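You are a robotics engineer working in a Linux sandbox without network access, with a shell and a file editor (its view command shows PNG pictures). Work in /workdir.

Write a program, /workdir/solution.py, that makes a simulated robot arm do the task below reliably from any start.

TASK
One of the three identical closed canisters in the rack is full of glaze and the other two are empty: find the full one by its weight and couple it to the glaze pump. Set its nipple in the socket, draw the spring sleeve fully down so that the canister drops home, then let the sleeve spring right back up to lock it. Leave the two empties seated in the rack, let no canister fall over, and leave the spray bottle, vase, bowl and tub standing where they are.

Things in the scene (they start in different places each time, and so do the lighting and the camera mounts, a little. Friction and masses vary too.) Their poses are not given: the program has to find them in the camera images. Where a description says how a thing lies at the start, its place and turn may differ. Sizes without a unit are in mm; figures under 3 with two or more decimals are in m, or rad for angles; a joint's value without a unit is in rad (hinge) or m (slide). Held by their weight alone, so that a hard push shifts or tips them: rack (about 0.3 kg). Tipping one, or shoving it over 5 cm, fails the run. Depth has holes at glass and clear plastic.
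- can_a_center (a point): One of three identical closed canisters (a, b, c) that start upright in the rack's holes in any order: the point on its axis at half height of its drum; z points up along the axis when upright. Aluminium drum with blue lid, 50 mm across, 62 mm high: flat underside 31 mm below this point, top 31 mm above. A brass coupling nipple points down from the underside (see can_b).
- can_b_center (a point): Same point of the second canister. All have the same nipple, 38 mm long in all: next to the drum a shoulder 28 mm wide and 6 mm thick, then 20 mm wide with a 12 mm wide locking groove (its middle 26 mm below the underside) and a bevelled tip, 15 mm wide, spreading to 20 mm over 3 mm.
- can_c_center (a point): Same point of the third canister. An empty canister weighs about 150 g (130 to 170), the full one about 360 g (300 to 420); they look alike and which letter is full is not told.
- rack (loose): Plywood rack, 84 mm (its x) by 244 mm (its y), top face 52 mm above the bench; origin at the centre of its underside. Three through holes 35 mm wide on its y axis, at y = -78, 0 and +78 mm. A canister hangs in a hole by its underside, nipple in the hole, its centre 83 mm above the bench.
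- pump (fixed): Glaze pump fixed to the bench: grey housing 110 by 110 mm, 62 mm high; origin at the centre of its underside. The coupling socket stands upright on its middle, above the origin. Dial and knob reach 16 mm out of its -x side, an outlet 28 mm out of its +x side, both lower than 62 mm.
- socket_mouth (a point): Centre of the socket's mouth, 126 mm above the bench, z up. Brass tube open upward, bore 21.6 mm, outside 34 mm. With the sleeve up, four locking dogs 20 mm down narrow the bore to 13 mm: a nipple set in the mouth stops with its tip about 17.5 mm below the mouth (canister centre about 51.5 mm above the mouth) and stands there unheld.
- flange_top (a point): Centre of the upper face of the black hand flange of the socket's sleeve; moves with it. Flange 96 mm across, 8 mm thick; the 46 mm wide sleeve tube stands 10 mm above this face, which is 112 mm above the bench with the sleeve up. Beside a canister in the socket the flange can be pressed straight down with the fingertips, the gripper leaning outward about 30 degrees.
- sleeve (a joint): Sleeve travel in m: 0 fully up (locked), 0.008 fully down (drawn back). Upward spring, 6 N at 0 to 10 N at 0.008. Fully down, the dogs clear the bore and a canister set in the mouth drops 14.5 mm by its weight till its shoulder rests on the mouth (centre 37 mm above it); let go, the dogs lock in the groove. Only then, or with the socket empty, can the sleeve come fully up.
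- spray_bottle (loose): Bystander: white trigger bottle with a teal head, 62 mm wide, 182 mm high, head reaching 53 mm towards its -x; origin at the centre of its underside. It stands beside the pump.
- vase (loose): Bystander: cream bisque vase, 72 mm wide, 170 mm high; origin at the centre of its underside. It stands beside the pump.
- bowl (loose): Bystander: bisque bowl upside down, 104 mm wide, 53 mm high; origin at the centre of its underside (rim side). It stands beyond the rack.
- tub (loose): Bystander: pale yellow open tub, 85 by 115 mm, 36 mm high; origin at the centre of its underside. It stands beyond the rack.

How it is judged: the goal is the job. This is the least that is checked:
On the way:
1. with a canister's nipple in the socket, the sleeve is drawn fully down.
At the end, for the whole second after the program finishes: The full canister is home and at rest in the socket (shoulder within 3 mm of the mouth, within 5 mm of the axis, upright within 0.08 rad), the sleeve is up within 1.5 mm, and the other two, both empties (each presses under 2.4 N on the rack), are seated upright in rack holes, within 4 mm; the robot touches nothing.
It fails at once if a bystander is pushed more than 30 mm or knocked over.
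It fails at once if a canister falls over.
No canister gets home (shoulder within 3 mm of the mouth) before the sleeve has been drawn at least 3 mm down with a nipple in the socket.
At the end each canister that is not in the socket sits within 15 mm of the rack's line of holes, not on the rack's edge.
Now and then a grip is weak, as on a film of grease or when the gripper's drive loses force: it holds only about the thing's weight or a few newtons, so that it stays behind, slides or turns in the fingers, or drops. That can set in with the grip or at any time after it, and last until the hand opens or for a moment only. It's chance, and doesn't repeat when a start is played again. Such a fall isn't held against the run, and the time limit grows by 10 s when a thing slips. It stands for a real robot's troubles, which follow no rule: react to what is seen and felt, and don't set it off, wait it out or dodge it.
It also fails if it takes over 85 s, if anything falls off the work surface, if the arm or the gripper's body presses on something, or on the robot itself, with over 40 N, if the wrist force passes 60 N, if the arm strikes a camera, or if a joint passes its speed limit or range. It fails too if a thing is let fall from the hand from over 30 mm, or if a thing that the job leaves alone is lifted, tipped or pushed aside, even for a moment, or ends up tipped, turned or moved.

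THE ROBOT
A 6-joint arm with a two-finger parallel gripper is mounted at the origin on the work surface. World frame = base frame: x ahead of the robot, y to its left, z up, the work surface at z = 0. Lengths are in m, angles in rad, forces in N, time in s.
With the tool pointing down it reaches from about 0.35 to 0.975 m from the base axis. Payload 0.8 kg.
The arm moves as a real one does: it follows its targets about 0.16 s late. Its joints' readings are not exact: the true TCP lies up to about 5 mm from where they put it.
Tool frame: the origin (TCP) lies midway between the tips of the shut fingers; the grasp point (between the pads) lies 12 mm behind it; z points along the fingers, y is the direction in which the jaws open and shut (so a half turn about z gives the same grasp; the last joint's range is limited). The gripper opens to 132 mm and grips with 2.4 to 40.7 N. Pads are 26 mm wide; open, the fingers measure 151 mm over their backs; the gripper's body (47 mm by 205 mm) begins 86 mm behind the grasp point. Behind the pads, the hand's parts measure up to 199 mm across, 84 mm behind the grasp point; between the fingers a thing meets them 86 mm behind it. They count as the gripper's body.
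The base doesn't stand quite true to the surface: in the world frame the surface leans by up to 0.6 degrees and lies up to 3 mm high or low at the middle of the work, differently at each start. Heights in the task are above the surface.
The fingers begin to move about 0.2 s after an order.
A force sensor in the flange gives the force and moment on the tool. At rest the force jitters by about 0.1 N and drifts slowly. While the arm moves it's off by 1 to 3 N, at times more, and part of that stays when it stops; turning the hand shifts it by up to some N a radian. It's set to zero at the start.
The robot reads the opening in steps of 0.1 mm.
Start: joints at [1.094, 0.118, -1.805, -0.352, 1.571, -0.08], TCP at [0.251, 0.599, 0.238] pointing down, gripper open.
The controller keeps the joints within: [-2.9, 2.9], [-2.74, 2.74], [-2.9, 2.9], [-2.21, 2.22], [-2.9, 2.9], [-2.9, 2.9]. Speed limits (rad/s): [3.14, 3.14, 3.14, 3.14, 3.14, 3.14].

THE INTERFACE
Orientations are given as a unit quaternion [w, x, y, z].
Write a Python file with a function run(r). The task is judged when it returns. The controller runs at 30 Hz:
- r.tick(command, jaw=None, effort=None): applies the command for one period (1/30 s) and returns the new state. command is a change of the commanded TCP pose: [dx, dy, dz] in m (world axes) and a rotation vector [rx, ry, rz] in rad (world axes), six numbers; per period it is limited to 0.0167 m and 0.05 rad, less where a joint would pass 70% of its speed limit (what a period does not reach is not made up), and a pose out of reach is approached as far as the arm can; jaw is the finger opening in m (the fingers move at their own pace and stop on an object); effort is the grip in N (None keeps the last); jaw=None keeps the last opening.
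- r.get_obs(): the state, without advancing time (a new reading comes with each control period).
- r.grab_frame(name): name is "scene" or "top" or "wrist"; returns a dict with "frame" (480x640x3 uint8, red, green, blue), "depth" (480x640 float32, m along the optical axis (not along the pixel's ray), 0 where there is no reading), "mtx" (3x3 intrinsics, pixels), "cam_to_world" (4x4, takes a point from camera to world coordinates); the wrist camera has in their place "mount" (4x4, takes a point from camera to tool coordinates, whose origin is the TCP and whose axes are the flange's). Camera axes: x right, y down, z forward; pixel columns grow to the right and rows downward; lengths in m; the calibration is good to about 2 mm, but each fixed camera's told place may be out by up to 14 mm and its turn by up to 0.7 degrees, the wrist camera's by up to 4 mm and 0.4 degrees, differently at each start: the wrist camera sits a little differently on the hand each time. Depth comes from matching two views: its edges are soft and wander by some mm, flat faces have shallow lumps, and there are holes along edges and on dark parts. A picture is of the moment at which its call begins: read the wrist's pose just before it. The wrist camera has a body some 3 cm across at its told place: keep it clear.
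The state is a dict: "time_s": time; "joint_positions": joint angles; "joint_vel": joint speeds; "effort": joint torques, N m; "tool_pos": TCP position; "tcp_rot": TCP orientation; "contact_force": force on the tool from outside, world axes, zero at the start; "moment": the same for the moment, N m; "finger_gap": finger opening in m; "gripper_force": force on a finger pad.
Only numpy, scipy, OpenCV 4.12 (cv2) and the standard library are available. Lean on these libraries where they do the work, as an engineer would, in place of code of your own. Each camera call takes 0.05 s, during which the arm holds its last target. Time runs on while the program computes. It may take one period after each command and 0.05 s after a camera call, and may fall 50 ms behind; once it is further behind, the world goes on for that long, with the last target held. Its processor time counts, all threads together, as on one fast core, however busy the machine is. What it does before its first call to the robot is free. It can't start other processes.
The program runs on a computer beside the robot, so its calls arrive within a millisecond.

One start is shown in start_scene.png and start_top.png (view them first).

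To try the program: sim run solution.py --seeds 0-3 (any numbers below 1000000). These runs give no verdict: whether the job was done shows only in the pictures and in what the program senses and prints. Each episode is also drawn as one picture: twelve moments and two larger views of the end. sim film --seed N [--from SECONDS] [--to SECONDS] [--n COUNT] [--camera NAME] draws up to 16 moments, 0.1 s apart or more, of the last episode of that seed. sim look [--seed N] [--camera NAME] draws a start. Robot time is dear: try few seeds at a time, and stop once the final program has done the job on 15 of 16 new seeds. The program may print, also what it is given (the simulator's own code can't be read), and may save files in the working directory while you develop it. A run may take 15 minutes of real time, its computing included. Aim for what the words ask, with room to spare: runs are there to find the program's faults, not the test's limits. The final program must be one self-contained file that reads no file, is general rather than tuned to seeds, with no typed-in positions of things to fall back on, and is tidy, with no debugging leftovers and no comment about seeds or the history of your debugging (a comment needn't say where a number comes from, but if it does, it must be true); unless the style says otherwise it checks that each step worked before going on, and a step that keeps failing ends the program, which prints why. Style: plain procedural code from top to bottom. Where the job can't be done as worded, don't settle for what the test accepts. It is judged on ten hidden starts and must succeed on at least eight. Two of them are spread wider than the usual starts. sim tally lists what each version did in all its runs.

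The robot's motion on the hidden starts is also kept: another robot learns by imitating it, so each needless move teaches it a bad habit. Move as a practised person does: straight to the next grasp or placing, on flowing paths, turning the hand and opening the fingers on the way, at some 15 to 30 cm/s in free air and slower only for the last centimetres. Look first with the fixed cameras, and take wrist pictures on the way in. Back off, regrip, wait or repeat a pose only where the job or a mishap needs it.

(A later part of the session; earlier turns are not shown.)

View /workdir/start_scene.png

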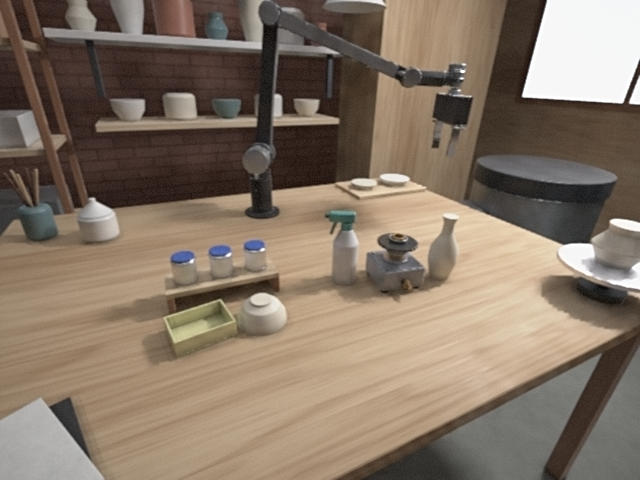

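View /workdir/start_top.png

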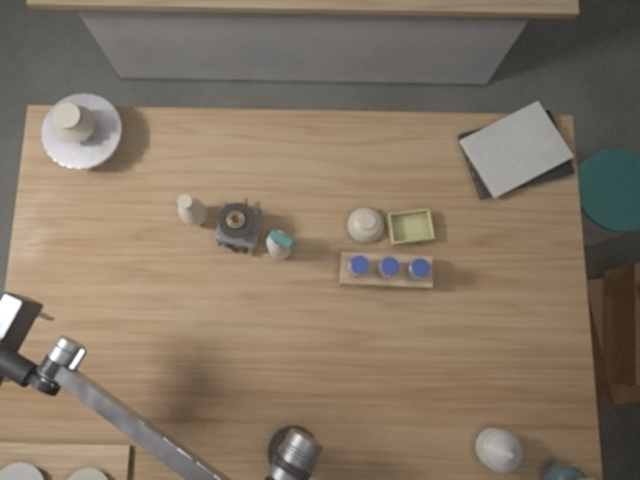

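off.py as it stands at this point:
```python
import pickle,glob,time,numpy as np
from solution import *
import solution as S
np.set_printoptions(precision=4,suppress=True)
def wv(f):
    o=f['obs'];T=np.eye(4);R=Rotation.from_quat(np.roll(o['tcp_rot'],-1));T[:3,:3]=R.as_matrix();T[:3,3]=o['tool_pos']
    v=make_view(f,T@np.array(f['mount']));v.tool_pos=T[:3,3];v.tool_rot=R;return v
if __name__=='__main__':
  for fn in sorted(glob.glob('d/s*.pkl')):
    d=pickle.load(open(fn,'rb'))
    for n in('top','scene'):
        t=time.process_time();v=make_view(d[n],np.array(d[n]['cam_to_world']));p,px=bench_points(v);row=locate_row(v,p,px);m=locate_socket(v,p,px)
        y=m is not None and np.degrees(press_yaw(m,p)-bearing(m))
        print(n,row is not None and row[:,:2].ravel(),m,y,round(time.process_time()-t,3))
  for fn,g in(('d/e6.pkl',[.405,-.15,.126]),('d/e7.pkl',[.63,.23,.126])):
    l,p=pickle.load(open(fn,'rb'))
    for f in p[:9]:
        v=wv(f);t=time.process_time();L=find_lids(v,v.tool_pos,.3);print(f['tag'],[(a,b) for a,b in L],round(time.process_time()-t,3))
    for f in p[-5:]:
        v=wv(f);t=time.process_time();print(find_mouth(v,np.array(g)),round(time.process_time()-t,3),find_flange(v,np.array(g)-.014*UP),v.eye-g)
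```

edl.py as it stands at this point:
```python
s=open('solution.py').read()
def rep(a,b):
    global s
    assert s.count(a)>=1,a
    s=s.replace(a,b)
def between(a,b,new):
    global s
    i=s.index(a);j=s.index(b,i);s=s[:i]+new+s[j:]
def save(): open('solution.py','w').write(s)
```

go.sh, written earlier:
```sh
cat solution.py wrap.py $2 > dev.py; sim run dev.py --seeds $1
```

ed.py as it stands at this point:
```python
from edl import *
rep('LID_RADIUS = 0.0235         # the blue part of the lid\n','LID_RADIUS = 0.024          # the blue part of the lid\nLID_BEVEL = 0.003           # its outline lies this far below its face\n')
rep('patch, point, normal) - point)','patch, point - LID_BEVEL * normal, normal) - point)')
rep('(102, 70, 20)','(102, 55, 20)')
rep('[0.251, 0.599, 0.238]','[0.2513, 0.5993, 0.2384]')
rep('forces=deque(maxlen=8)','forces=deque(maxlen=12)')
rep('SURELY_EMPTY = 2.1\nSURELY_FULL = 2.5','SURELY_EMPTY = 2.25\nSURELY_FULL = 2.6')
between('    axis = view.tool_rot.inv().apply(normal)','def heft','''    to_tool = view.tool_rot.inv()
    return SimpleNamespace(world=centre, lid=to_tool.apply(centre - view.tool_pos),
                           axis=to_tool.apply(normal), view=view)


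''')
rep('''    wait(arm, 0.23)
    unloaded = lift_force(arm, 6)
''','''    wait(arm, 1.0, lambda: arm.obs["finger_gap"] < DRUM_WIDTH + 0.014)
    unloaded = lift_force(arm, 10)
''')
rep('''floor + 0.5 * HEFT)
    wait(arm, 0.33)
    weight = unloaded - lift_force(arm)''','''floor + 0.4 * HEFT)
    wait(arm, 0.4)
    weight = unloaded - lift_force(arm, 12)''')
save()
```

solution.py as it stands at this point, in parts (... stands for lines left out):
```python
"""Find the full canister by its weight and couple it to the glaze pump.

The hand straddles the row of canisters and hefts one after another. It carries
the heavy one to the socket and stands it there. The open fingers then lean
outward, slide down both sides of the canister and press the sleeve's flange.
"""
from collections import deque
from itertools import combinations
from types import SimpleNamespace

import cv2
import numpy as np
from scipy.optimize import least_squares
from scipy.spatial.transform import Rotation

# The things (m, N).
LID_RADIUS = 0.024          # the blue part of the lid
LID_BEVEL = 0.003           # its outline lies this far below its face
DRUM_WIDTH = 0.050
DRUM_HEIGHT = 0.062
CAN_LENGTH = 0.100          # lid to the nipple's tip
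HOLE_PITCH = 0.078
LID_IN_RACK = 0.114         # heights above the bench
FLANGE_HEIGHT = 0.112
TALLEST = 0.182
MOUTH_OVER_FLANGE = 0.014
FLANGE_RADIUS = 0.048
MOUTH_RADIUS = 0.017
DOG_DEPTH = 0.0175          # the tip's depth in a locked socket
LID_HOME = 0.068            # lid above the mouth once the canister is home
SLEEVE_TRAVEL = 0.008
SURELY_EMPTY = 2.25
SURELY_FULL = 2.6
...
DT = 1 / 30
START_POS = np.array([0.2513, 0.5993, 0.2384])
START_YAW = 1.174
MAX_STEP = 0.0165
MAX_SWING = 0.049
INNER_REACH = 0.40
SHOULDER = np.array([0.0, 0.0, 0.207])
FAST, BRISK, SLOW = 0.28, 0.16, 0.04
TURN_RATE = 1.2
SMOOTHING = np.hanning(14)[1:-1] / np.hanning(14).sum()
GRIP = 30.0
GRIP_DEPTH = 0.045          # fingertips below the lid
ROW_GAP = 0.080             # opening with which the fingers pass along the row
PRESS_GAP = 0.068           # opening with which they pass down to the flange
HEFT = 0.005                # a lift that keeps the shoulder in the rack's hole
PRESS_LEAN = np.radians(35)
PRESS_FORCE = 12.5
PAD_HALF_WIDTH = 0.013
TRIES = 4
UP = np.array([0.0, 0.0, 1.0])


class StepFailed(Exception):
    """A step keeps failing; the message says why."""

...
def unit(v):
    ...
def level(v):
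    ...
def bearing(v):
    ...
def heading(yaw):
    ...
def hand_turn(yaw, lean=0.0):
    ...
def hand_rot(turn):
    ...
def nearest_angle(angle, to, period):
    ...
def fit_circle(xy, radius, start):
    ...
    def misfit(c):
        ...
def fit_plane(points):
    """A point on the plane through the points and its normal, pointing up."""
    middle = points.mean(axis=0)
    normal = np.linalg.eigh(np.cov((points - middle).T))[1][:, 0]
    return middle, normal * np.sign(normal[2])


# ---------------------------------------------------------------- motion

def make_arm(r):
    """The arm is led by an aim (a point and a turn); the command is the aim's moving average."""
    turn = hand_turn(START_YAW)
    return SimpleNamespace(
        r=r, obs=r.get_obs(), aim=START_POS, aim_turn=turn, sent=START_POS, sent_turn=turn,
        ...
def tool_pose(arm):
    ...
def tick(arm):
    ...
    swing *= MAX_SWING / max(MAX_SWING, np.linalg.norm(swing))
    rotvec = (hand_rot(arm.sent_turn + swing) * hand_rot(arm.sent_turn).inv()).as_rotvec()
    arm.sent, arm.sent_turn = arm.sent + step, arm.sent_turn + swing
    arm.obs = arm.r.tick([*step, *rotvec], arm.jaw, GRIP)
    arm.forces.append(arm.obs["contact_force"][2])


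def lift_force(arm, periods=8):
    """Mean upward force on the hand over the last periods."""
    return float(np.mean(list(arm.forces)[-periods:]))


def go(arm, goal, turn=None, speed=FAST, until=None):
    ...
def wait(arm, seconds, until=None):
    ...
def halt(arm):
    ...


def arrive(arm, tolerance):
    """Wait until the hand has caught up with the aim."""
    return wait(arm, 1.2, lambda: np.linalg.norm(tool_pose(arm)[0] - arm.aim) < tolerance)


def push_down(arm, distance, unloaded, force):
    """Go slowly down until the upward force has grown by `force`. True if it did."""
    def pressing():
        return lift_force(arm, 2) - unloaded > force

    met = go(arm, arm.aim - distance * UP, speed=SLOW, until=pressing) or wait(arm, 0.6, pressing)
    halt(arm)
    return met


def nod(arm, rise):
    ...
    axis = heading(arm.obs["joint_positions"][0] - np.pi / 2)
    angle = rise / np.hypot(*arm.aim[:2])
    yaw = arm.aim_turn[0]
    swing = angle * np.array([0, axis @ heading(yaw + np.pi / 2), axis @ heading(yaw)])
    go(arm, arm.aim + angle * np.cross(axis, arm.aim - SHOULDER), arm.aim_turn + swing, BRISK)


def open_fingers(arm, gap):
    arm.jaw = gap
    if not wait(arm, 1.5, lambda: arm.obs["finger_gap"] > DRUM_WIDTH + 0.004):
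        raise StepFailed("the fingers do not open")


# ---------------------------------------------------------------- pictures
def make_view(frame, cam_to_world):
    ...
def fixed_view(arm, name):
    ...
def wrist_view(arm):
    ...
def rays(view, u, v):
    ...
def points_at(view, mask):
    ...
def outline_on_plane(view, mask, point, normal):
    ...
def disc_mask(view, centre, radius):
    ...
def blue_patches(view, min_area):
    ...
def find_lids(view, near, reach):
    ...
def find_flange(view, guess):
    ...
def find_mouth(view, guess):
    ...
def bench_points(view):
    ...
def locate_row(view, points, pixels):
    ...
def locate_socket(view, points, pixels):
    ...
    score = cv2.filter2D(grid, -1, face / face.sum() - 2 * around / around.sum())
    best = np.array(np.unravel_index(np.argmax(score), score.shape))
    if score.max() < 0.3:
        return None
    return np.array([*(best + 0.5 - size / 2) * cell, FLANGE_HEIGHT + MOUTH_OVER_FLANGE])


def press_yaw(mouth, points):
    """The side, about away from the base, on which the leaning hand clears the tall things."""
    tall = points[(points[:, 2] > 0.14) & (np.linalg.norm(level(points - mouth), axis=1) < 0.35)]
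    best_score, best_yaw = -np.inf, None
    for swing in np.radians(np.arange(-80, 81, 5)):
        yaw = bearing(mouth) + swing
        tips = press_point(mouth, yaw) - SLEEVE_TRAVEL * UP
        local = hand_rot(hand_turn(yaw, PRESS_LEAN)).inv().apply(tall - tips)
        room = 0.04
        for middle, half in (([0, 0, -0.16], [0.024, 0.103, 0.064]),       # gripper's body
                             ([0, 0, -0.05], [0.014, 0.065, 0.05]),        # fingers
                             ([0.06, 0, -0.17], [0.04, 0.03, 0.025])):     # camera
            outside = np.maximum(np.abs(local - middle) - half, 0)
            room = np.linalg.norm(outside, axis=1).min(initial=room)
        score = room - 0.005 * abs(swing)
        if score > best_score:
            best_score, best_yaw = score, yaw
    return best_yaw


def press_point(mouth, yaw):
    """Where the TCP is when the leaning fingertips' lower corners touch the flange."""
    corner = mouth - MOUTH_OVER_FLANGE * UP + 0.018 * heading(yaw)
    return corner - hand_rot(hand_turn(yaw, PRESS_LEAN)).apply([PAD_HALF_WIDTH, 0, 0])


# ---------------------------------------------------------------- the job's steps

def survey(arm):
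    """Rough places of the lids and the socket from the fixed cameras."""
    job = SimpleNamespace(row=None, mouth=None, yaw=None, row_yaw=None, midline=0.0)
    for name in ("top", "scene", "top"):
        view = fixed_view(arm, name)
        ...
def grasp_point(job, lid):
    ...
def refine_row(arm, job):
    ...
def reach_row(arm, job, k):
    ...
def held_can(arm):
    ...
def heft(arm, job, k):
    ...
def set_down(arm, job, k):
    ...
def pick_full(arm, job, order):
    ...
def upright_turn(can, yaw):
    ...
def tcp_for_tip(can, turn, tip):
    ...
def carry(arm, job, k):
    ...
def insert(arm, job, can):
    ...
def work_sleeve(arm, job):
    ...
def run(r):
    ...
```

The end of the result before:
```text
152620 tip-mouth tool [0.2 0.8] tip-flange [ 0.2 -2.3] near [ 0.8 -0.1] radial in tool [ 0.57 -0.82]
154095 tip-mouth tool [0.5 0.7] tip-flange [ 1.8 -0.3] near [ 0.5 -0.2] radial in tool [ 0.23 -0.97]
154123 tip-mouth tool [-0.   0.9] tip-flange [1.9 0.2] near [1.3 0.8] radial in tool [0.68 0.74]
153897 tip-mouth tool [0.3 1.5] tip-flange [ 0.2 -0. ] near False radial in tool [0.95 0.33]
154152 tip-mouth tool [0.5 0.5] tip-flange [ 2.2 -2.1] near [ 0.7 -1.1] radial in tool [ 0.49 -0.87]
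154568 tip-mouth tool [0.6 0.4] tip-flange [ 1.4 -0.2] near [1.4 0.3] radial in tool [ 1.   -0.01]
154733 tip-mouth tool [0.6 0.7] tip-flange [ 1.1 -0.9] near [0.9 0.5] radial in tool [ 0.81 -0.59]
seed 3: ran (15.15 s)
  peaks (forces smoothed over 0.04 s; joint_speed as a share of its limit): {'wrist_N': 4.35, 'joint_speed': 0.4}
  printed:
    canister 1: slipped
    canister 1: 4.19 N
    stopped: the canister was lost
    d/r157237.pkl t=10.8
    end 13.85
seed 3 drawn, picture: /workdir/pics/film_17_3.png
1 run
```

```bash
cd /workdir; python3 pl.py d/r157237.pkl 1.5 11; cat > an5.py <<'E'
from off import *
import sys
l,p=pickle.load(open('d/r%s.pkl'%sys.argv[1],'rb'))
for f in p:
    if f['name']=='wrist':
        v=wv(f);L=find_lids(v,v.tool_pos,.07);Ri=v.tool_rot.inv()
        print(f['tag'],f['obs']['time_s'],f['obs']['finger_gap'],f['obs']['gripper_force'],L and (L[0][0],Ri.apply(L[0][0]-v.tool_pos),Ri.apply(L[0][1])))
E
python3 an5.py 157237
```

View /workdir/a.png

View /workdir/pics/film_17_3.png

```text
refine_row 1.9833 0.07993700000000001 0.0 []
refine_row 2.3 0.07993700000000001 0.0 []
heft 3.7167 0.048763 29.96903038656967 (array([0.5649, 0.2364, 0.118 ]), array([-0.0001, -0.0005, -0.0445]), array([-0.0067, -0.0091, -0.9999]))
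heft 5.1333 0.048620000000000003 29.99741731735412 (array([0.564 , 0.2364, 0.1183]), array([-0.0001, -0.0005, -0.0413]), array([-0.0058,  0.0444, -0.999 ]))
set_down 5.2167 0.048620000000000003 29.99856676789932 (array([0.564 , 0.2364, 0.1183]), array([-0.0001, -0.0005, -0.0413]), array([-0.0074,  0.0486, -0.9988]))
heft 6.9333 0.048620000000000003 29.91141583188437 (array([0.5648, 0.236 , 0.1179]), array([-0.0005, -0.0006, -0.045 ]), array([-0.0057, -0.0107, -0.9999]))
heft 8.35 0.048620000000000003 29.900269482750446 (array([0.5645, 0.2356, 0.1215]), array([-0.0005, -0.0005, -0.045 ]), array([-0.0057, -0.0101, -0.9999]))
carry 10.8 0.03003 0.0 []
```

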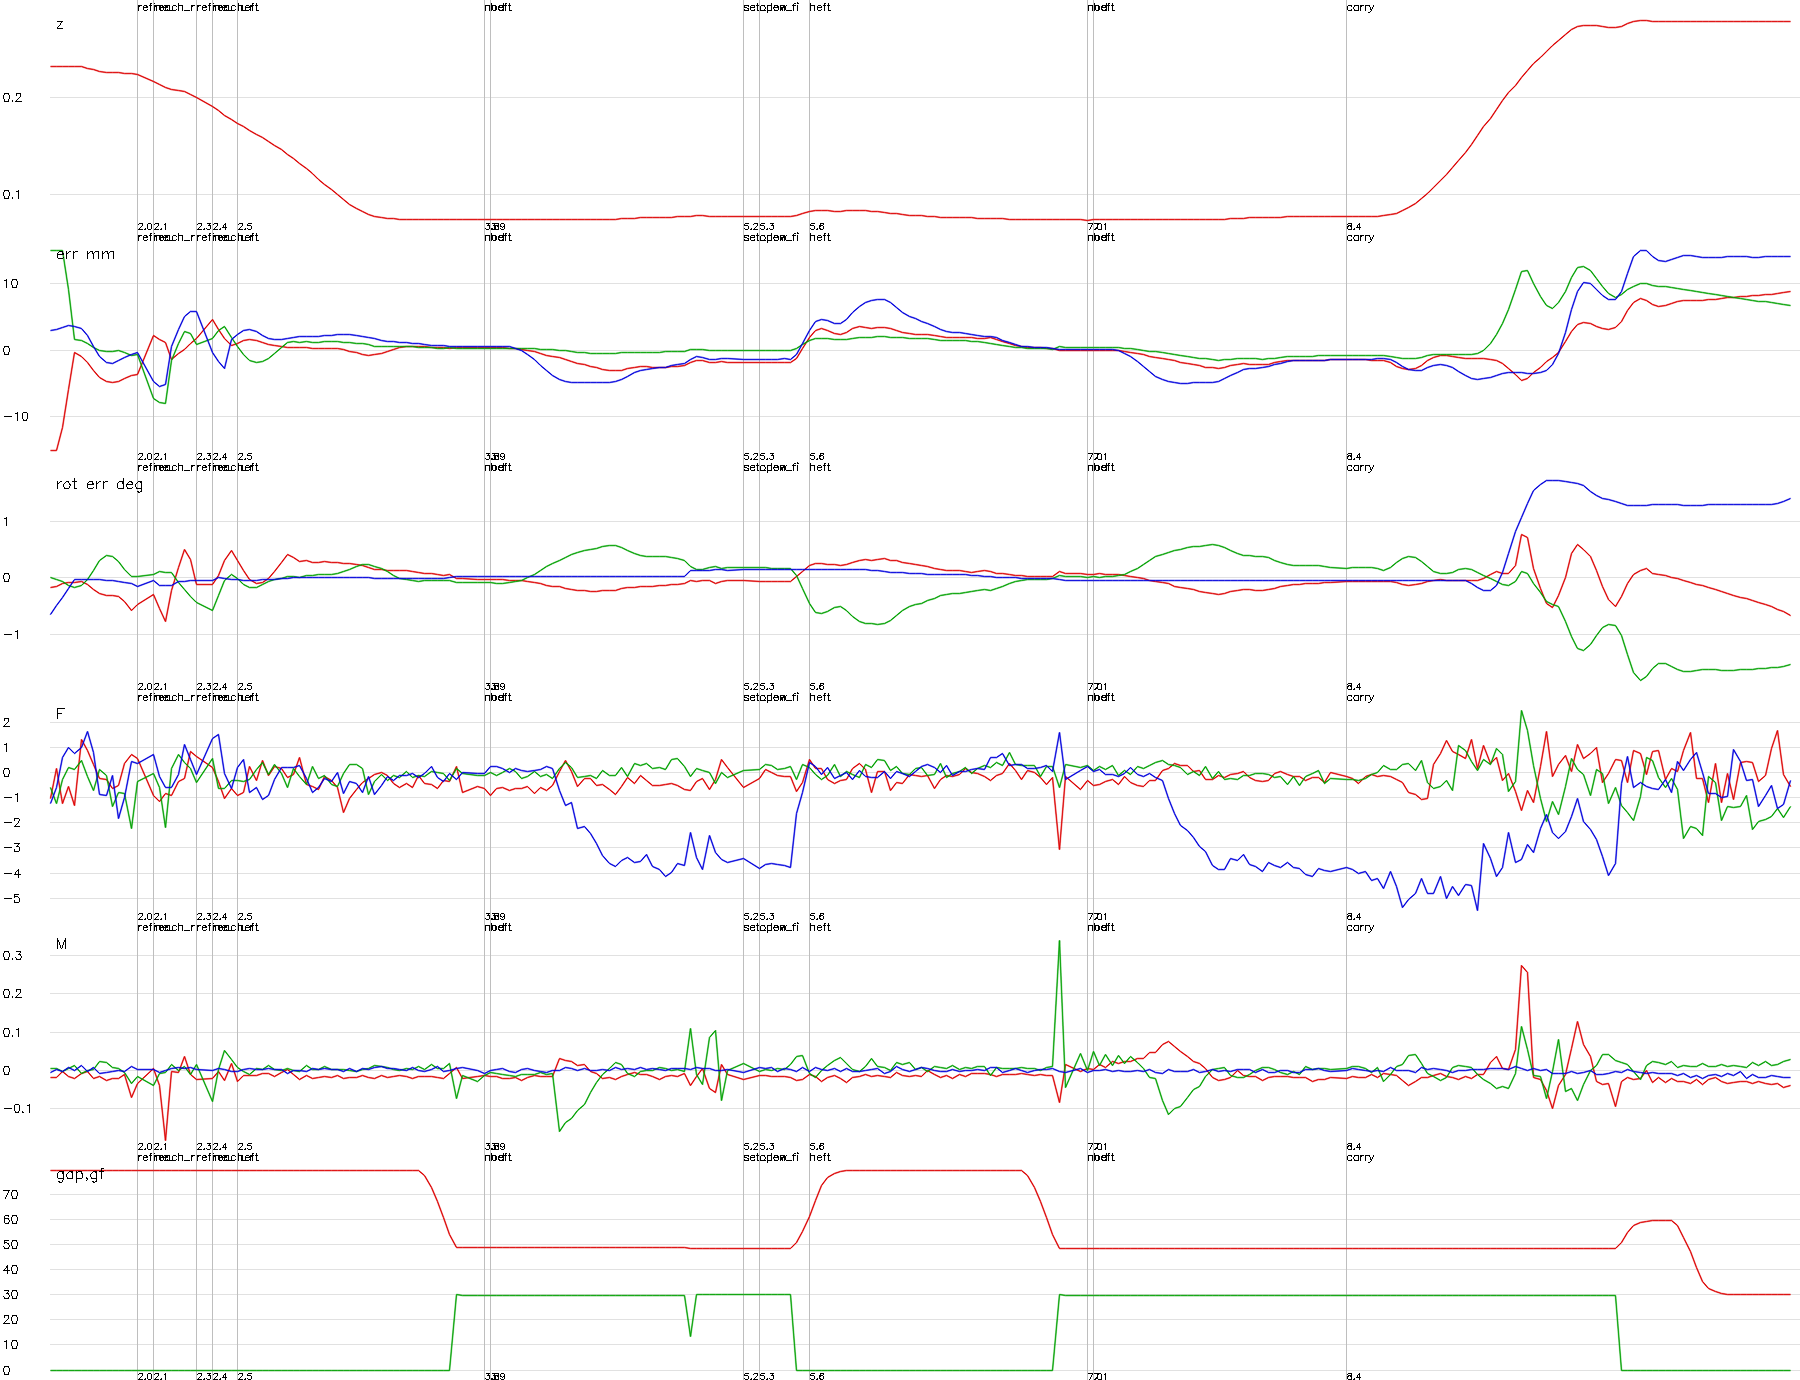

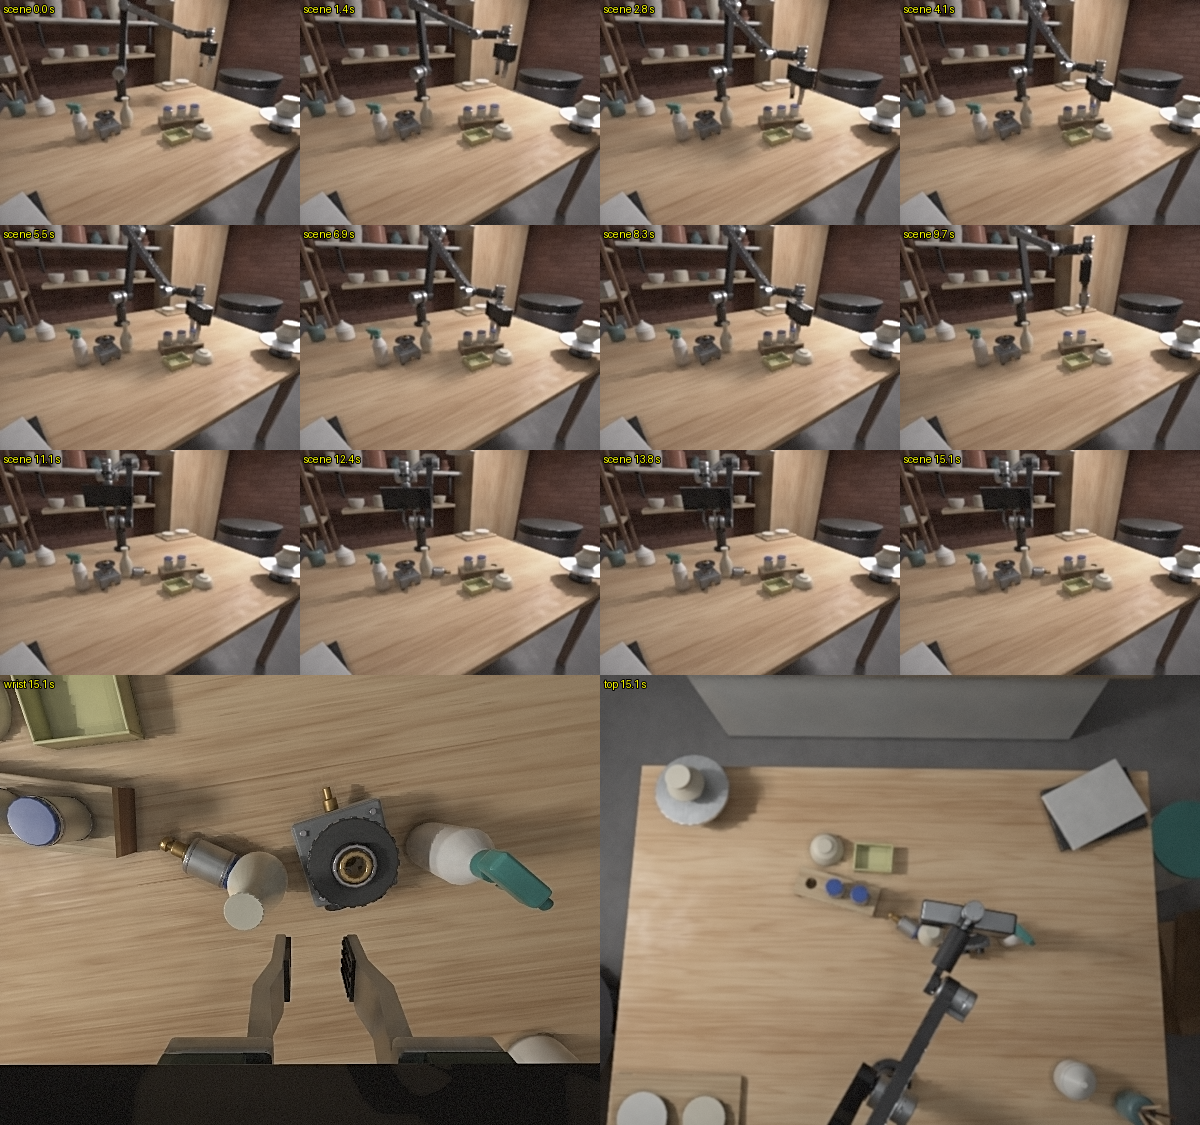

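```bash
cd /workdir; cat > ed.py <<'E'
from edl import *
rep('''outward, slide down both sides of the canister and press the sleeve's flange.
''','''outward, slide down both sides of the canister and press the sleeve's flange.
A canister that slips is gripped anew; one that falls is first put back in its hole.
''')
rep('DRUM_HEIGHT = 0.062\n','')
rep('PRESS_FORCE = 12.5','PRESS_FORCE = 11.0')
rep('PAD_HALF_WIDTH = 0.013\n','''PICKUP_LEAN = np.radians(45)
PAD_HALF_WIDTH = 0.013
PAD_SETBACK = 0.012
WRIST_SETBACK = 0.231
HAND_BOXES = (              # middle and half size in the tool frame
    ([0, 0, -0.02], [0.014, 0.045, 0.02]),      # fingertips
    ([0, 0, -0.07], [0.02, 0.07, 0.03]),        # fingers
    ([0, 0, -0.16], [0.024, 0.103, 0.064]),     # body
    ([0.06, 0, -0.17], [0.04, 0.03, 0.025]))    # camera
''')
rep('''# ---------------------------------------------------------------- motion''','''def box_distance(points, middle, half):
    return np.linalg.norm(np.maximum(np.abs(points - middle) - half, 0), axis=1).min(initial=0.04)


def clearance(obstacles, tcp, turn):
    """Room, up to 40 mm, between the obstacles and the hand with the wrist link behind it."""
    rot = hand_rot(turn)
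    near_hand = rot.inv().apply(obstacles - tcp)
    wrist = tcp - rot.apply([0, 0, WRIST_SETBACK])
    near_wrist = Rotation.from_euler("z", -bearing(wrist)).apply(obstacles - wrist)
    return min(box_distance(near_wrist, [-0.08, 0, 0], [0.12, 0.05, 0.04]),
               *(box_distance(near_hand, *box) for box in HAND_BOXES))


# ---------------------------------------------------------------- motion''')
rep('def push_down(arm, distance, unloaded, force):','def push_down(arm, distance, force):')
rep('''    def pressing():
''','''    unloaded = lift_force(arm, 6)

    def pressing():
''')
rep('def lift_force(arm, periods=8)','def lift_force(arm, periods)')
rep('''def open_fingers(arm, gap):
''','''def stand_on(arm, distance):
    """Lower what is in the hand until it stands, then take the pressure off."""
    push_down(arm, distance, 4.0)
    go(arm, level(arm.aim) + tool_pose(arm)[0][2] * UP)


def hand_empty(arm):
    return arm.obs["finger_gap"] < DRUM_WIDTH - 0.006


def close_fingers(arm):
    """Grip a drum. Returns the upward force on the hand just before the pads meet it."""
    arm.jaw = DRUM_WIDTH - 0.02
    wait(arm, 1.0, lambda: arm.obs["finger_gap"] < DRUM_WIDTH + 0.014)
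    unloaded = lift_force(arm, 10)
    wait(arm, 0.5, lambda: arm.obs["finger_gap"] < DRUM_WIDTH + 0.002)
    return unloaded


def open_fingers(arm, gap):
''')
between('def press_yaw','def press_point','''def obstacle_columns(points):
    """What stands on the bench, as points that fill it from its top down."""
    tops = points[(points[:, 2] > 0.02) & (points[:, 2] < TALLEST + 0.02)]
    tops = np.unique(np.round(tops / 0.006), axis=0) * 0.006
    filled = np.concatenate([tops - depth * UP for depth in np.arange(0, TALLEST, 0.03)])
    return filled[filled[:, 2] > 0]


def spot_fallen(arm, job):
    """Where a fixed camera shows something on the bench that was not there at first, or None."""
    for name, first in job.first_views.items():
        view = fixed_view(arm, name)
        points, pixels = bench_points(view)
        new = np.zeros(view.depth.shape, np.uint8)
        new[pixels] = ((first.depth - view.depth)[pixels] > 0.015) & (np.abs(points[:, 2] - 0.04) < 0.025)
        count, labels, stats, _ = cv2.connectedComponentsWithStats(
            cv2.morphologyEx(new, cv2.MORPH_OPEN, np.ones((5, 5), np.uint8)))
        if count > 1 and stats[1:, cv2.CC_STAT_AREA].max() > 80:
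            largest = 1 + np.argmax(stats[1:, cv2.CC_STAT_AREA])
            return level(np.median(points[labels[pixels] == largest], axis=0))
    return None


def find_fallen(view, guess):
    """A lying canister in a wrist picture: its centre and the bearing of its lid end, or None."""
    cell, size = 0.002, 140
    points, _ = points_at(view, disc_mask(view, level(guess), 0.17))
    floor = points[np.abs(points[:, 2]) < 0.018, 2]
    if len(floor) < 500:
        return None
    bench = np.median(floor)
    cells = np.floor((points[:, :2] - guess[:2]) / cell + size / 2).astype(int)
    inside = np.all((cells >= 0) & (cells < size), axis=1)
    height = np.full((size, size), -1.0, np.float32)
    np.maximum.at(height, tuple(cells[inside].T), points[inside, 2] - bench)
    drum_high = (np.abs(height - 0.046) < 0.008).astype(np.float32)
    nipple_high = (np.abs(height - 0.032) < 0.008).astype(np.float32)
    bare = (np.abs(height) < 0.01).astype(np.float32)
    x, y = np.mgrid[-36:37, -36:37] * cell
    best_score, best = 0.9, None
    for yaw in np.radians(np.arange(0, 360, 6)):
        along, across = x * np.cos(yaw) + y * np.sin(yaw), np.abs(y * np.cos(yaw) - x * np.sin(yaw))
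        drum = (np.abs(along) < 0.031) & (across < 0.019)
        nipple = (np.abs(along + 0.05) < 0.016) & (across < 0.008)
        around = (np.abs(along) < 0.042) & (across < 0.034) & ~drum
        score = (cv2.filter2D(drum_high, -1, drum / drum.sum() - around / around.sum())
                 + cv2.filter2D(nipple_high, -1, 0.6 * nipple / nipple.sum())
                 - cv2.filter2D(bare, -1, drum / drum.sum() + 0.6 * nipple / nipple.sum()))
        if score.max() > best_score:
            peak = np.array(np.unravel_index(np.argmax(score), score.shape))
            centre = guess[:2] + (peak + 0.5 - size / 2) * cell
            best_score, best = score.max(), (np.array([*centre, bench + DRUM_WIDTH / 2]), yaw)
    return best


# ---------------------------------------------------------------- poses

''')
i=s.index("# ---------------------------------------------------------------- the job's steps")
s=s[:i]+'''def press_yaw(mouth, obstacles):
    """The side, about away from the base, on which the leaning hand clears the tall things."""
    tall = obstacles[obstacles[:, 2] > mouth[2] + 0.015]

    def merit(yaw):
        tcp = press_point(mouth, yaw) - SLEEVE_TRAVEL * UP
        return clearance(tall, tcp, hand_turn(yaw, PRESS_LEAN)) - 0.005 * abs(yaw - bearing(mouth))

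    return max(bearing(mouth) + np.radians(np.arange(-80, 81, 5)), key=merit)


def grasp_point(job, k):
    """The TCP that grips canister k in the rack."""
    return job.row[k] - hand_rot(hand_turn(job.row_yaw)).apply([0, job.midline, -GRIP_DEPTH])


def upright_turn(can, yaw):
    """The hand's turn that holds the canister upright."""
    x, y, z = can.axis
    return np.array([yaw, -np.arctan2(x, np.hypot(y, z)), np.arctan2(y, z) % (2 * np.pi)])


def tcp_for_tip(can, turn, tip):
    return tip - hand_rot(turn).apply(can.lid - CAN_LENGTH * can.axis)


def lying_grasp(centre, lid_yaw, lean=0.0, flip=False):
    """TCP and turn that grip a lying canister, camera at its lid end unless flipped."""
    turn = hand_turn(nearest_angle(lid_yaw + np.pi * flip, bearing(centre), 2 * np.pi), lean)
    return centre + 0.005 * heading(lid_yaw) + hand_rot(turn).apply([0, 0, PAD_SETBACK]), turn


def grasp_room(job, tcp, turn, max_swing):
    """Clearance of a grasp on the bench; zero if the arm cannot take that pose."""
    if abs(turn[0] - bearing(tcp)) > max_swing or not 0.33 < np.hypot(*tcp[:2]) < 0.85:
        return 0.0
    return clearance(job.obstacles, tcp, turn)


# ---------------------------------------------------------------- the job's steps

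def survey(arm):
    """Rough places of the lids, the socket and the obstacles from the fixed cameras.

    row: the three lids; row_yaw, yaw: the hand's yaw at the rack and at the pump;
    midline: the tool y at which the wrist camera sees the middle between the jaws.
    """
    job = SimpleNamespace(row=None, mouth=None, midline=0.0,
                          first_views={name: fixed_view(arm, name) for name in ("top", "scene")})
    for view in job.first_views.values():
        points, pixels = bench_points(view)
        if job.row is None:
            job.row = locate_row(view, points, pixels)
        if job.mouth is None:
            job.mouth = locate_socket(view, points, pixels)
            job.obstacles = obstacle_columns(points)
        if job.row is not None and job.mouth is not None:
            job.row_yaw = nearest_angle(bearing(job.row[2] - job.row[0]), bearing(job.row[1]), np.pi)
            job.yaw = press_yaw(job.mouth, job.obstacles)
            return job
    raise StepFailed("the fixed cameras do not show " + ("the rack" if job.row is None else "the pump"))


def refine_row(arm, job):
    """Fit the row to the lids in a wrist picture. True if any was seen."""
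    seen = {}
    for centre, _ in find_lids(wrist_view(arm), job.row[1], 0.14):
        distances = np.linalg.norm(job.row - centre, axis=1)
        if distances.min() < HOLE_PITCH / 2:
            seen[int(np.argmin(distances))] = centre
    if not seen:
        return False
    first, last = min(seen), max(seen)
    along = unit(seen[last] - seen[first] if last > first else job.row[2] - job.row[0])
    origin = np.mean([centre - k * HOLE_PITCH * along for k, centre in seen.items()], axis=0)
    job.row = np.array([seen.get(k, origin + k * HOLE_PITCH * along) for k in range(3)])
    job.row_yaw = nearest_angle(bearing(along), job.row_yaw, np.pi)
    return True


def reach_row(arm, job, k):
    """Come down over canister k with open fingers, taking pictures on the way in."""
    arm.jaw = ROW_GAP
    over = level(job.row[k]) + (TALLEST + 0.045) * UP
    back = level(arm.aim - over)
    go(arm, over + back * 0.07 / max(0.07, np.linalg.norm(back)), hand_turn(job.row_yaw))
    go(arm, job.row[k] + 0.08 * UP, speed=BRISK)
    refine_row(arm, job)
    go(arm, job.row[k] + 0.04 * UP, hand_turn(job.row_yaw), BRISK)
    if not any(refine_row(arm, job) for _ in range(TRIES)):
        raise StepFailed("the wrist camera does not find the lids")
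    go(arm, grasp_point(job, k) + (GRIP_DEPTH + 0.02) * UP, hand_turn(job.row_yaw), BRISK)


def held_can(arm):
    """The canister between the fingers, or None.

    world: its lid in the world frame; lid, axis: its lid and axis in the tool frame.
    """
    view = wrist_view(arm)
    lids = find_lids(view, view.tool_pos + view.tool_rot.apply([0, 0, -0.03]), 0.05)
    if not lids or hand_empty(arm):
        return None
    centre, normal = lids[0]
    normal = normal * np.sign(normal @ (view.eye - centre))
    to_tool = view.tool_rot.inv()
    return SimpleNamespace(world=centre, lid=to_tool.apply(centre - view.tool_pos),
                           axis=to_tool.apply(normal), view=view)


def heft(arm, job, k):
    """Grip canister k and lift it a little. Its weight and pose, or Nones if it slipped."""
    go(arm, grasp_point(job, k), hand_turn(job.row_yaw), BRISK)
    arrive(arm, 0.003)
    unloaded = close_fingers(arm)
    before = held_can(arm)
    if before is None:
        return None, None
    job.midline = before.lid[1]
    floor = before.view.tool_pos[2]
    go(arm, level(job.row[k] - hand_rot(arm.aim_turn).apply(before.lid)) + floor * UP)
    nod(arm, HEFT)
    wait(arm, 1.5, lambda: tool_pose(arm)[0][2] > floor + 0.4 * HEFT)
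    wait(arm, 0.4)
    weight = unloaded - lift_force(arm, 12)
    can = held_can(arm)
    if can is None or np.linalg.norm(can.lid - before.lid) > 0.002 or can.world[2] < before.world[2] + 0.001:
        return None, None
    return weight, can


def set_down(arm, job, k, can):
    """Seat the canister in hand in hole k and let go."""
    seat = job.row[k]
    can = can or held_can(arm)
    for attempt in range(TRIES):
        if can is None or can.world[2] < seat[2] + 0.002:
            open_fingers(arm, ROW_GAP)
            return
        floor = can.view.tool_pos[2] + seat[2] - can.world[2]
        if attempt > 0 or can.world[2] > seat[2] + 0.01:
            print("reseat", can.world - seat)
            go(arm, seat - hand_rot(arm.aim_turn).apply(can.lid) + 0.009 * UP, speed=BRISK)
            arrive(arm, 0.001)
        nod(arm, floor - 0.002 - arm.aim[2])
        wait(arm, 1.2, lambda: tool_pose(arm)[0][2] < floor + 0.001)
        can = held_can(arm)
    raise StepFailed(f"canister {k + 1} does not seat in the rack")


def pick_full(arm, job, order):
    """Heft the canisters in turn and keep the full one in hand. Its hole and its pose."""
    for k in order:
        for _ in range(TRIES):
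            weight, can = heft(arm, job, k)
            print(f"canister {k + 1}:", "slipped" if can is None else f"{weight:.1f} N")
            if can is not None and weight > SURELY_FULL:
                return k, can
            set_down(arm, job, k, can)
            if can is not None and weight < SURELY_EMPTY:
                break
        else:
            raise StepFailed(f"canister {k + 1} gives no clear weight")
    raise StepFailed("none of the canisters is heavy enough to be full")


def draw_out(arm, gripped):
    """Start the lift out of the rack. False if the canister slides in the fingers."""
    go(arm, arm.aim + 0.075 * UP, speed=0.2)
    can = held_can(arm)
    if can is not None and np.linalg.norm(can.lid - gripped.lid) < 0.004:
        return True
    halt(arm)
    return False


def carry(arm, job, k):
    """Bring the canister over the tall things to the socket. Its pose, or None if it is lost."""
    def lost():
        return hand_empty(arm)

    seat = job.row[k]
    high = seat[2] - LID_IN_RACK + TALLEST + 0.025 + CAN_LENGTH - GRIP_DEPTH
    way = unit(level(job.mouth - seat))
    # The path curves in so that the socket is on the camera's side, in sight past the canister.
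    slant = nearest_angle(bearing(way) - job.yaw, 0, 2 * np.pi)
    way_in = heading(job.yaw + np.clip(slant, -1.0, 1.0))
    part_turn = hand_turn(0.75 * job.row_yaw + 0.25 * job.yaw)
    if (go(arm, arm.aim + 0.045 * UP, until=lost)
            or go(arm, level(seat) + 0.05 * way + high * UP, part_turn, until=lost)
            or go(arm, level(job.mouth) - 0.06 * way_in + high * UP, hand_turn(job.yaw), until=lost)):
        return None
    found = False
    views = [(0.035 * way_in, 0.005), (0.01 * way_in, 0.02)] + [(0.05 * heading(job.yaw), 0.0)] * TRIES
    for number, (short, lower) in enumerate(views):
        go(arm, level(job.mouth) - short + (high - lower) * UP, speed=BRISK)
        if number > 1:
            arrive(arm, 0.005)
        can = held_can(arm)
        if can is None:
            return None
        mouth = find_mouth(can.view, job.mouth)
        print("mouth", mouth, can.lid, can.axis)
        if mouth is not None:
            job.mouth, found = mouth, True
        if found and number > 0:
            return can
    raise StepFailed("the wrist camera does not find the socket")


def insert(arm, job, can):
    """Stand the nipple in the socket, trying around if it lands on the rim. False if it is lost."""
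    hover = 0.008
    turn = upright_turn(can, job.yaw)
    go(arm, tcp_for_tip(can, turn, job.mouth + 0.04 * UP), turn, BRISK)
    for offset in [np.zeros(3)] + [0.0035 * heading(a) for a in np.radians([0, 180, 60, 240, 120, 300])]:
        above = job.mouth + offset + hover * UP
        go(arm, tcp_for_tip(can, turn, above), turn, BRISK)
        arrive(arm, 0.006)
        can = held_can(arm)
        if can is None:
            return False
        turn = upright_turn(can, job.yaw)
        go(arm, tcp_for_tip(can, turn, above), turn, BRISK)
        wait(arm, 1.0, lambda: np.linalg.norm(level(tool_pose(arm)[0] - arm.aim)) < 0.0012)
        stand_on(arm, hover + DOG_DEPTH + 0.005)
        can = held_can(arm)
        if can is None:
            return False
        depth = job.mouth[2] + CAN_LENGTH - can.world[2]
        print("depth", depth, can.world - job.mouth)
        if depth > DOG_DEPTH - 0.005:
            return True
    raise StepFailed("the nipple does not go into the socket")


def work_sleeve(arm, job):
    """Press the flange fully down on both sides of the canister, let it up and check the result."""
    turn = hand_turn(job.yaw, PRESS_LEAN)
    touch = press_point(job.mouth, job.yaw) - hand_rot(turn).apply([0, job.midline, 0])
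    open_fingers(arm, PRESS_GAP)
    for attempt in range(TRIES):
        go(arm, touch + 0.012 * UP, turn, SLOW if attempt == 0 else BRISK)
        arrive(arm, 0.006)
        push_down(arm, 0.05, PRESS_FORCE + 3 * attempt)
        wait(arm, 0.35)
        print("pressed", tool_pose(arm)[0] - touch)
        go(arm, touch + 0.01 * UP, speed=BRISK)
        go(arm, touch + hand_rot(turn).apply([0, 0, -0.1]), speed=BRISK)
        arrive(arm, 0.01)
        for _ in range(TRIES):
            view = wrist_view(arm)
            lids = find_lids(view, job.mouth + LID_HOME * UP, 0.05)
            flange = find_flange(view, job.mouth - MOUTH_OVER_FLANGE * UP)
            if lids and flange is not None:
                break
        else:
            raise StepFailed("the wrist camera does not show the canister on the pump")
        # The lid is this near the flange only with the canister home and the sleeve up.
        print("end", lids[0][0] - job.mouth, lids[0][0][2] - flange[2])
        if lids[0][0][2] - flange[2] < LID_HOME + MOUTH_OVER_FLANGE + 0.003:
            return
    raise StepFailed("the canister does not drop home and lock")


# ---------------------------------------------------------------- after a drop

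def travel(arm, goal, turn):
    """Up, across above everything on the bench, and down to a pose."""
    high = (TALLEST + CAN_LENGTH) * UP
    go(arm, level(arm.aim) + high)
    go(arm, level(goal) + high, turn)
    go(arm, goal)


def grip_lying(arm, tcp, turn):
    """True if the fingers came down around the lying drum and hold it."""
    arm.jaw = PRESS_GAP
    travel(arm, tcp + 0.06 * UP, turn)
    arrive(arm, 0.004)
    if push_down(arm, 0.06, 5.0):
        return False
    close_fingers(arm)
    wait(arm, 0.2)
    return not hand_empty(arm)


def shift_lying(arm, job, centre, lid_yaw):
    """Move a lying canister to where a leaning hand has room to take it. Its new place."""
    def room(flip):
        return grasp_room(job, *lying_grasp(centre, lid_yaw, flip=flip), 2.7)

    flip = max((False, True), key=room)
    spots = [(radius * heading(a) + centre[2] * UP, a + side) for radius in (0.5, 0.6, 0.7)
             for a in np.arange(-0.6, 0.61, 0.15) for side in (-1.1, 1.1)]
    spots.sort(key=lambda spot: np.linalg.norm(spot[0] - centre))
    spot = next((s for s in spots if grasp_room(job, *lying_grasp(*s, PICKUP_LEAN), 1.6) > 0.03), None)
    if room(flip) == 0 or spot is None:
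        raise StepFailed("there is no room to pick up the fallen canister")
    if not grip_lying(arm, *lying_grasp(centre, lid_yaw, flip=flip)):
        return centre
    tcp, turn = lying_grasp(*spot, flip=flip)
    travel(arm, tcp + 0.015 * UP, turn)
    arrive(arm, 0.004)
    stand_on(arm, 0.025)
    open_fingers(arm, PRESS_GAP)
    return spot[0]


def return_to_rack(arm, job, k):
    """Swing the canister in hand upright and stand it in hole k. False if it is lost."""
    go(arm, arm.aim + 0.1 * UP)
    can = held_can(arm)
    if can is None:
        return False
    turn = upright_turn(can, job.row_yaw)
    hole = job.row[k] - (DRUM_HEIGHT - 0.01) * UP
    travel(arm, tcp_for_tip(can, turn, hole), turn)
    for _ in range(TRIES):
        arrive(arm, 0.002)
        stand_on(arm, 0.055)
        can = held_can(arm)
        if can is None or can.world[2] < job.row[k][2] + 0.012:
            open_fingers(arm, ROW_GAP)
            go(arm, arm.aim + 0.06 * UP, speed=BRISK)
            return True
        go(arm, tcp_for_tip(can, turn, hole), speed=BRISK)
    raise StepFailed("the fallen canister does not go back into its hole")


def pick_up_fallen(arm, job, k, guess):
    """Take the canister off the bench with a leaning hand and put it back in hole k."""
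    for _ in range(TRIES):
        arm.jaw = ROW_GAP
        yaw = bearing(guess)
        go(arm, level(arm.aim) + max(arm.aim[2], TALLEST + 0.04) * UP)
        go(arm, level(guess) - 0.05 * heading(yaw) + (TALLEST + 0.04) * UP, hand_turn(yaw))
        arrive(arm, 0.01)
        fallen = find_fallen(wrist_view(arm), guess)
        print("fallen", guess, fallen)
        if fallen is None:
            return
        guess = fallen[0]
        tcp, turn = lying_grasp(*fallen, PICKUP_LEAN)
        if grasp_room(job, tcp, turn, 1.6) < 0.01:
            guess = shift_lying(arm, job, *fallen)
        elif grip_lying(arm, tcp, turn):
            return_to_rack(arm, job, k)
            return


def recover(arm, job, k):
    """Find the lost canister and straddle it, in hole k or in the socket. True if in the socket."""
    halt(arm)
    arm.jaw = ROW_GAP
    go(arm, level(arm.aim) + max(arm.aim[2], TALLEST + 0.07) * UP)
    wait(arm, 0.8)
    for _ in range(TRIES):
        view = wrist_view(arm)
        standing = job.mouth + (CAN_LENGTH - DOG_DEPTH) * UP
        if find_lids(view, standing, 0.02):
            turn = hand_turn(job.yaw)
            go(arm, standing - hand_rot(turn).apply([0, job.midline, -GRIP_DEPTH]), turn, BRISK)
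            return True
        if find_lids(view, job.row[k], 0.02):
            reach_row(arm, job, k)
            return False
        guess = spot_fallen(arm, job)
        if guess is not None:
            pick_up_fallen(arm, job, k, guess)
        go(arm, level(arm.aim) + max(arm.aim[2], TALLEST + 0.045) * UP)
        go(arm, level(job.row[k]) + (TALLEST + 0.045) * UP, hand_turn(job.row_yaw))
        arrive(arm, 0.02)
    raise StepFailed("the dropped canister cannot be got back")


def run(r):
    np.set_printoptions(precision=4, suppress=True)
    arm = make_arm(r)
    try:
        job = survey(arm)
        rough = job.row.mean(axis=0)
        reach_row(arm, job, 0)
        # The fixed camera is out by about as much at the pump as it was at the rack.
        correction = job.row.mean(axis=0) - rough
        job.mouth, job.obstacles = job.mouth + correction, job.obstacles + correction

        order = [0, 1, 2, 1, 0]
        for _ in range(TRIES):
            k, can = pick_full(arm, job, order)
            order = [k] * TRIES
            if draw_out(arm, can):
                can = carry(arm, job, k)
                if can is not None and insert(arm, job, can):
                    break
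            elif not hand_empty(arm):
                print("the canister slides in the fingers: gripping it anew")
                set_down(arm, job, k, None)
                continue
            print("the canister has left the fingers")
            if recover(arm, job, k):
                break
        else:
            raise StepFailed("the canister keeps slipping")

        work_sleeve(arm, job)
        print("the full canister is coupled and locked")
    except StepFailed as why:
        print("stopped:", why)
'''
rep('DRUM_WIDTH = 0.050\n','DRUM_WIDTH = 0.050\nDRUM_HEIGHT = 0.062\n')
save()
E
python3 ed.py; cat > hook.py <<'E'
def HOOK(c,j,e,tag,o,S):
    if tag=='carry':
        S['n']=S.get('n',0)+1
        if 28<S['n']<38: return c,0.06,e
    return c,j,e
E
OMP_NUM_THREADS=1 python3 - <<'E'
from off import *
for fn in sorted(glob.glob('d/s*.pkl')):
    d=pickle.load(open(fn,'rb'))
    class R:
        def get_obs(s): return d['obs']
        def grab_frame(s,n): return d[n]
    t=time.process_time();j=survey(make_arm(R()));print(np.degrees(j.yaw-bearing(j.mouth)),len(j.obstacles),time.process_time()-t)
E
sh go.sh 3,5 hook.py
```

```text
seed 3: ran (1.35 s)
  peaks (forces smoothed over 0.04 s; joint_speed as a share of its limit): {'wrist_N': 0.58, 'joint_speed': 0.01}
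  printed:
    Traceback (most recent call last):
      File "/workdir/dev.py", line 719, in run
        try: _run(W())
             ~~~~^^^^^
      File "/workdir/dev.py", line 688, in run
        job = survey(arm)
      File "/workdir/dev.py", line 490, in survey
        job.yaw = press_yaw(job.mouth, points)
                  ^^^^^^^^^
    NameError: name 'press_yaw' is not defined
    
    d/r159538.pkl t=0.1
seed 5: ran (1.35 s)
  peaks (forces smoothed over 0.04 s; joint_speed as a share of its limit): {'wrist_N': 0.06, 'joint_speed': 0.0}
  printed:
    Traceback (most recent call last):
      File "/workdir/dev.py", line 719, in run
        try: _run(W())
             ~~~~^^^^^
      File "/workdir/dev.py", line 688, in run
        job = survey(arm)
      File "/workdir/dev.py", line 490, in survey
        job.yaw = press_yaw(job.mouth, points)
                  ^^^^^^^^^
    NameError: name 'press_yaw' is not defined
    
    d/r159538.pkl t=0.1
2 run
Traceback (most recent call last):
  File "<stdin>", line 7, in <module>
  File "/workdir/solution.py", line 490, in survey
    job.yaw = press_yaw(job.mouth, points)
              ^^^^^^^^^
NameError: name 'press_yaw' is not defined
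```

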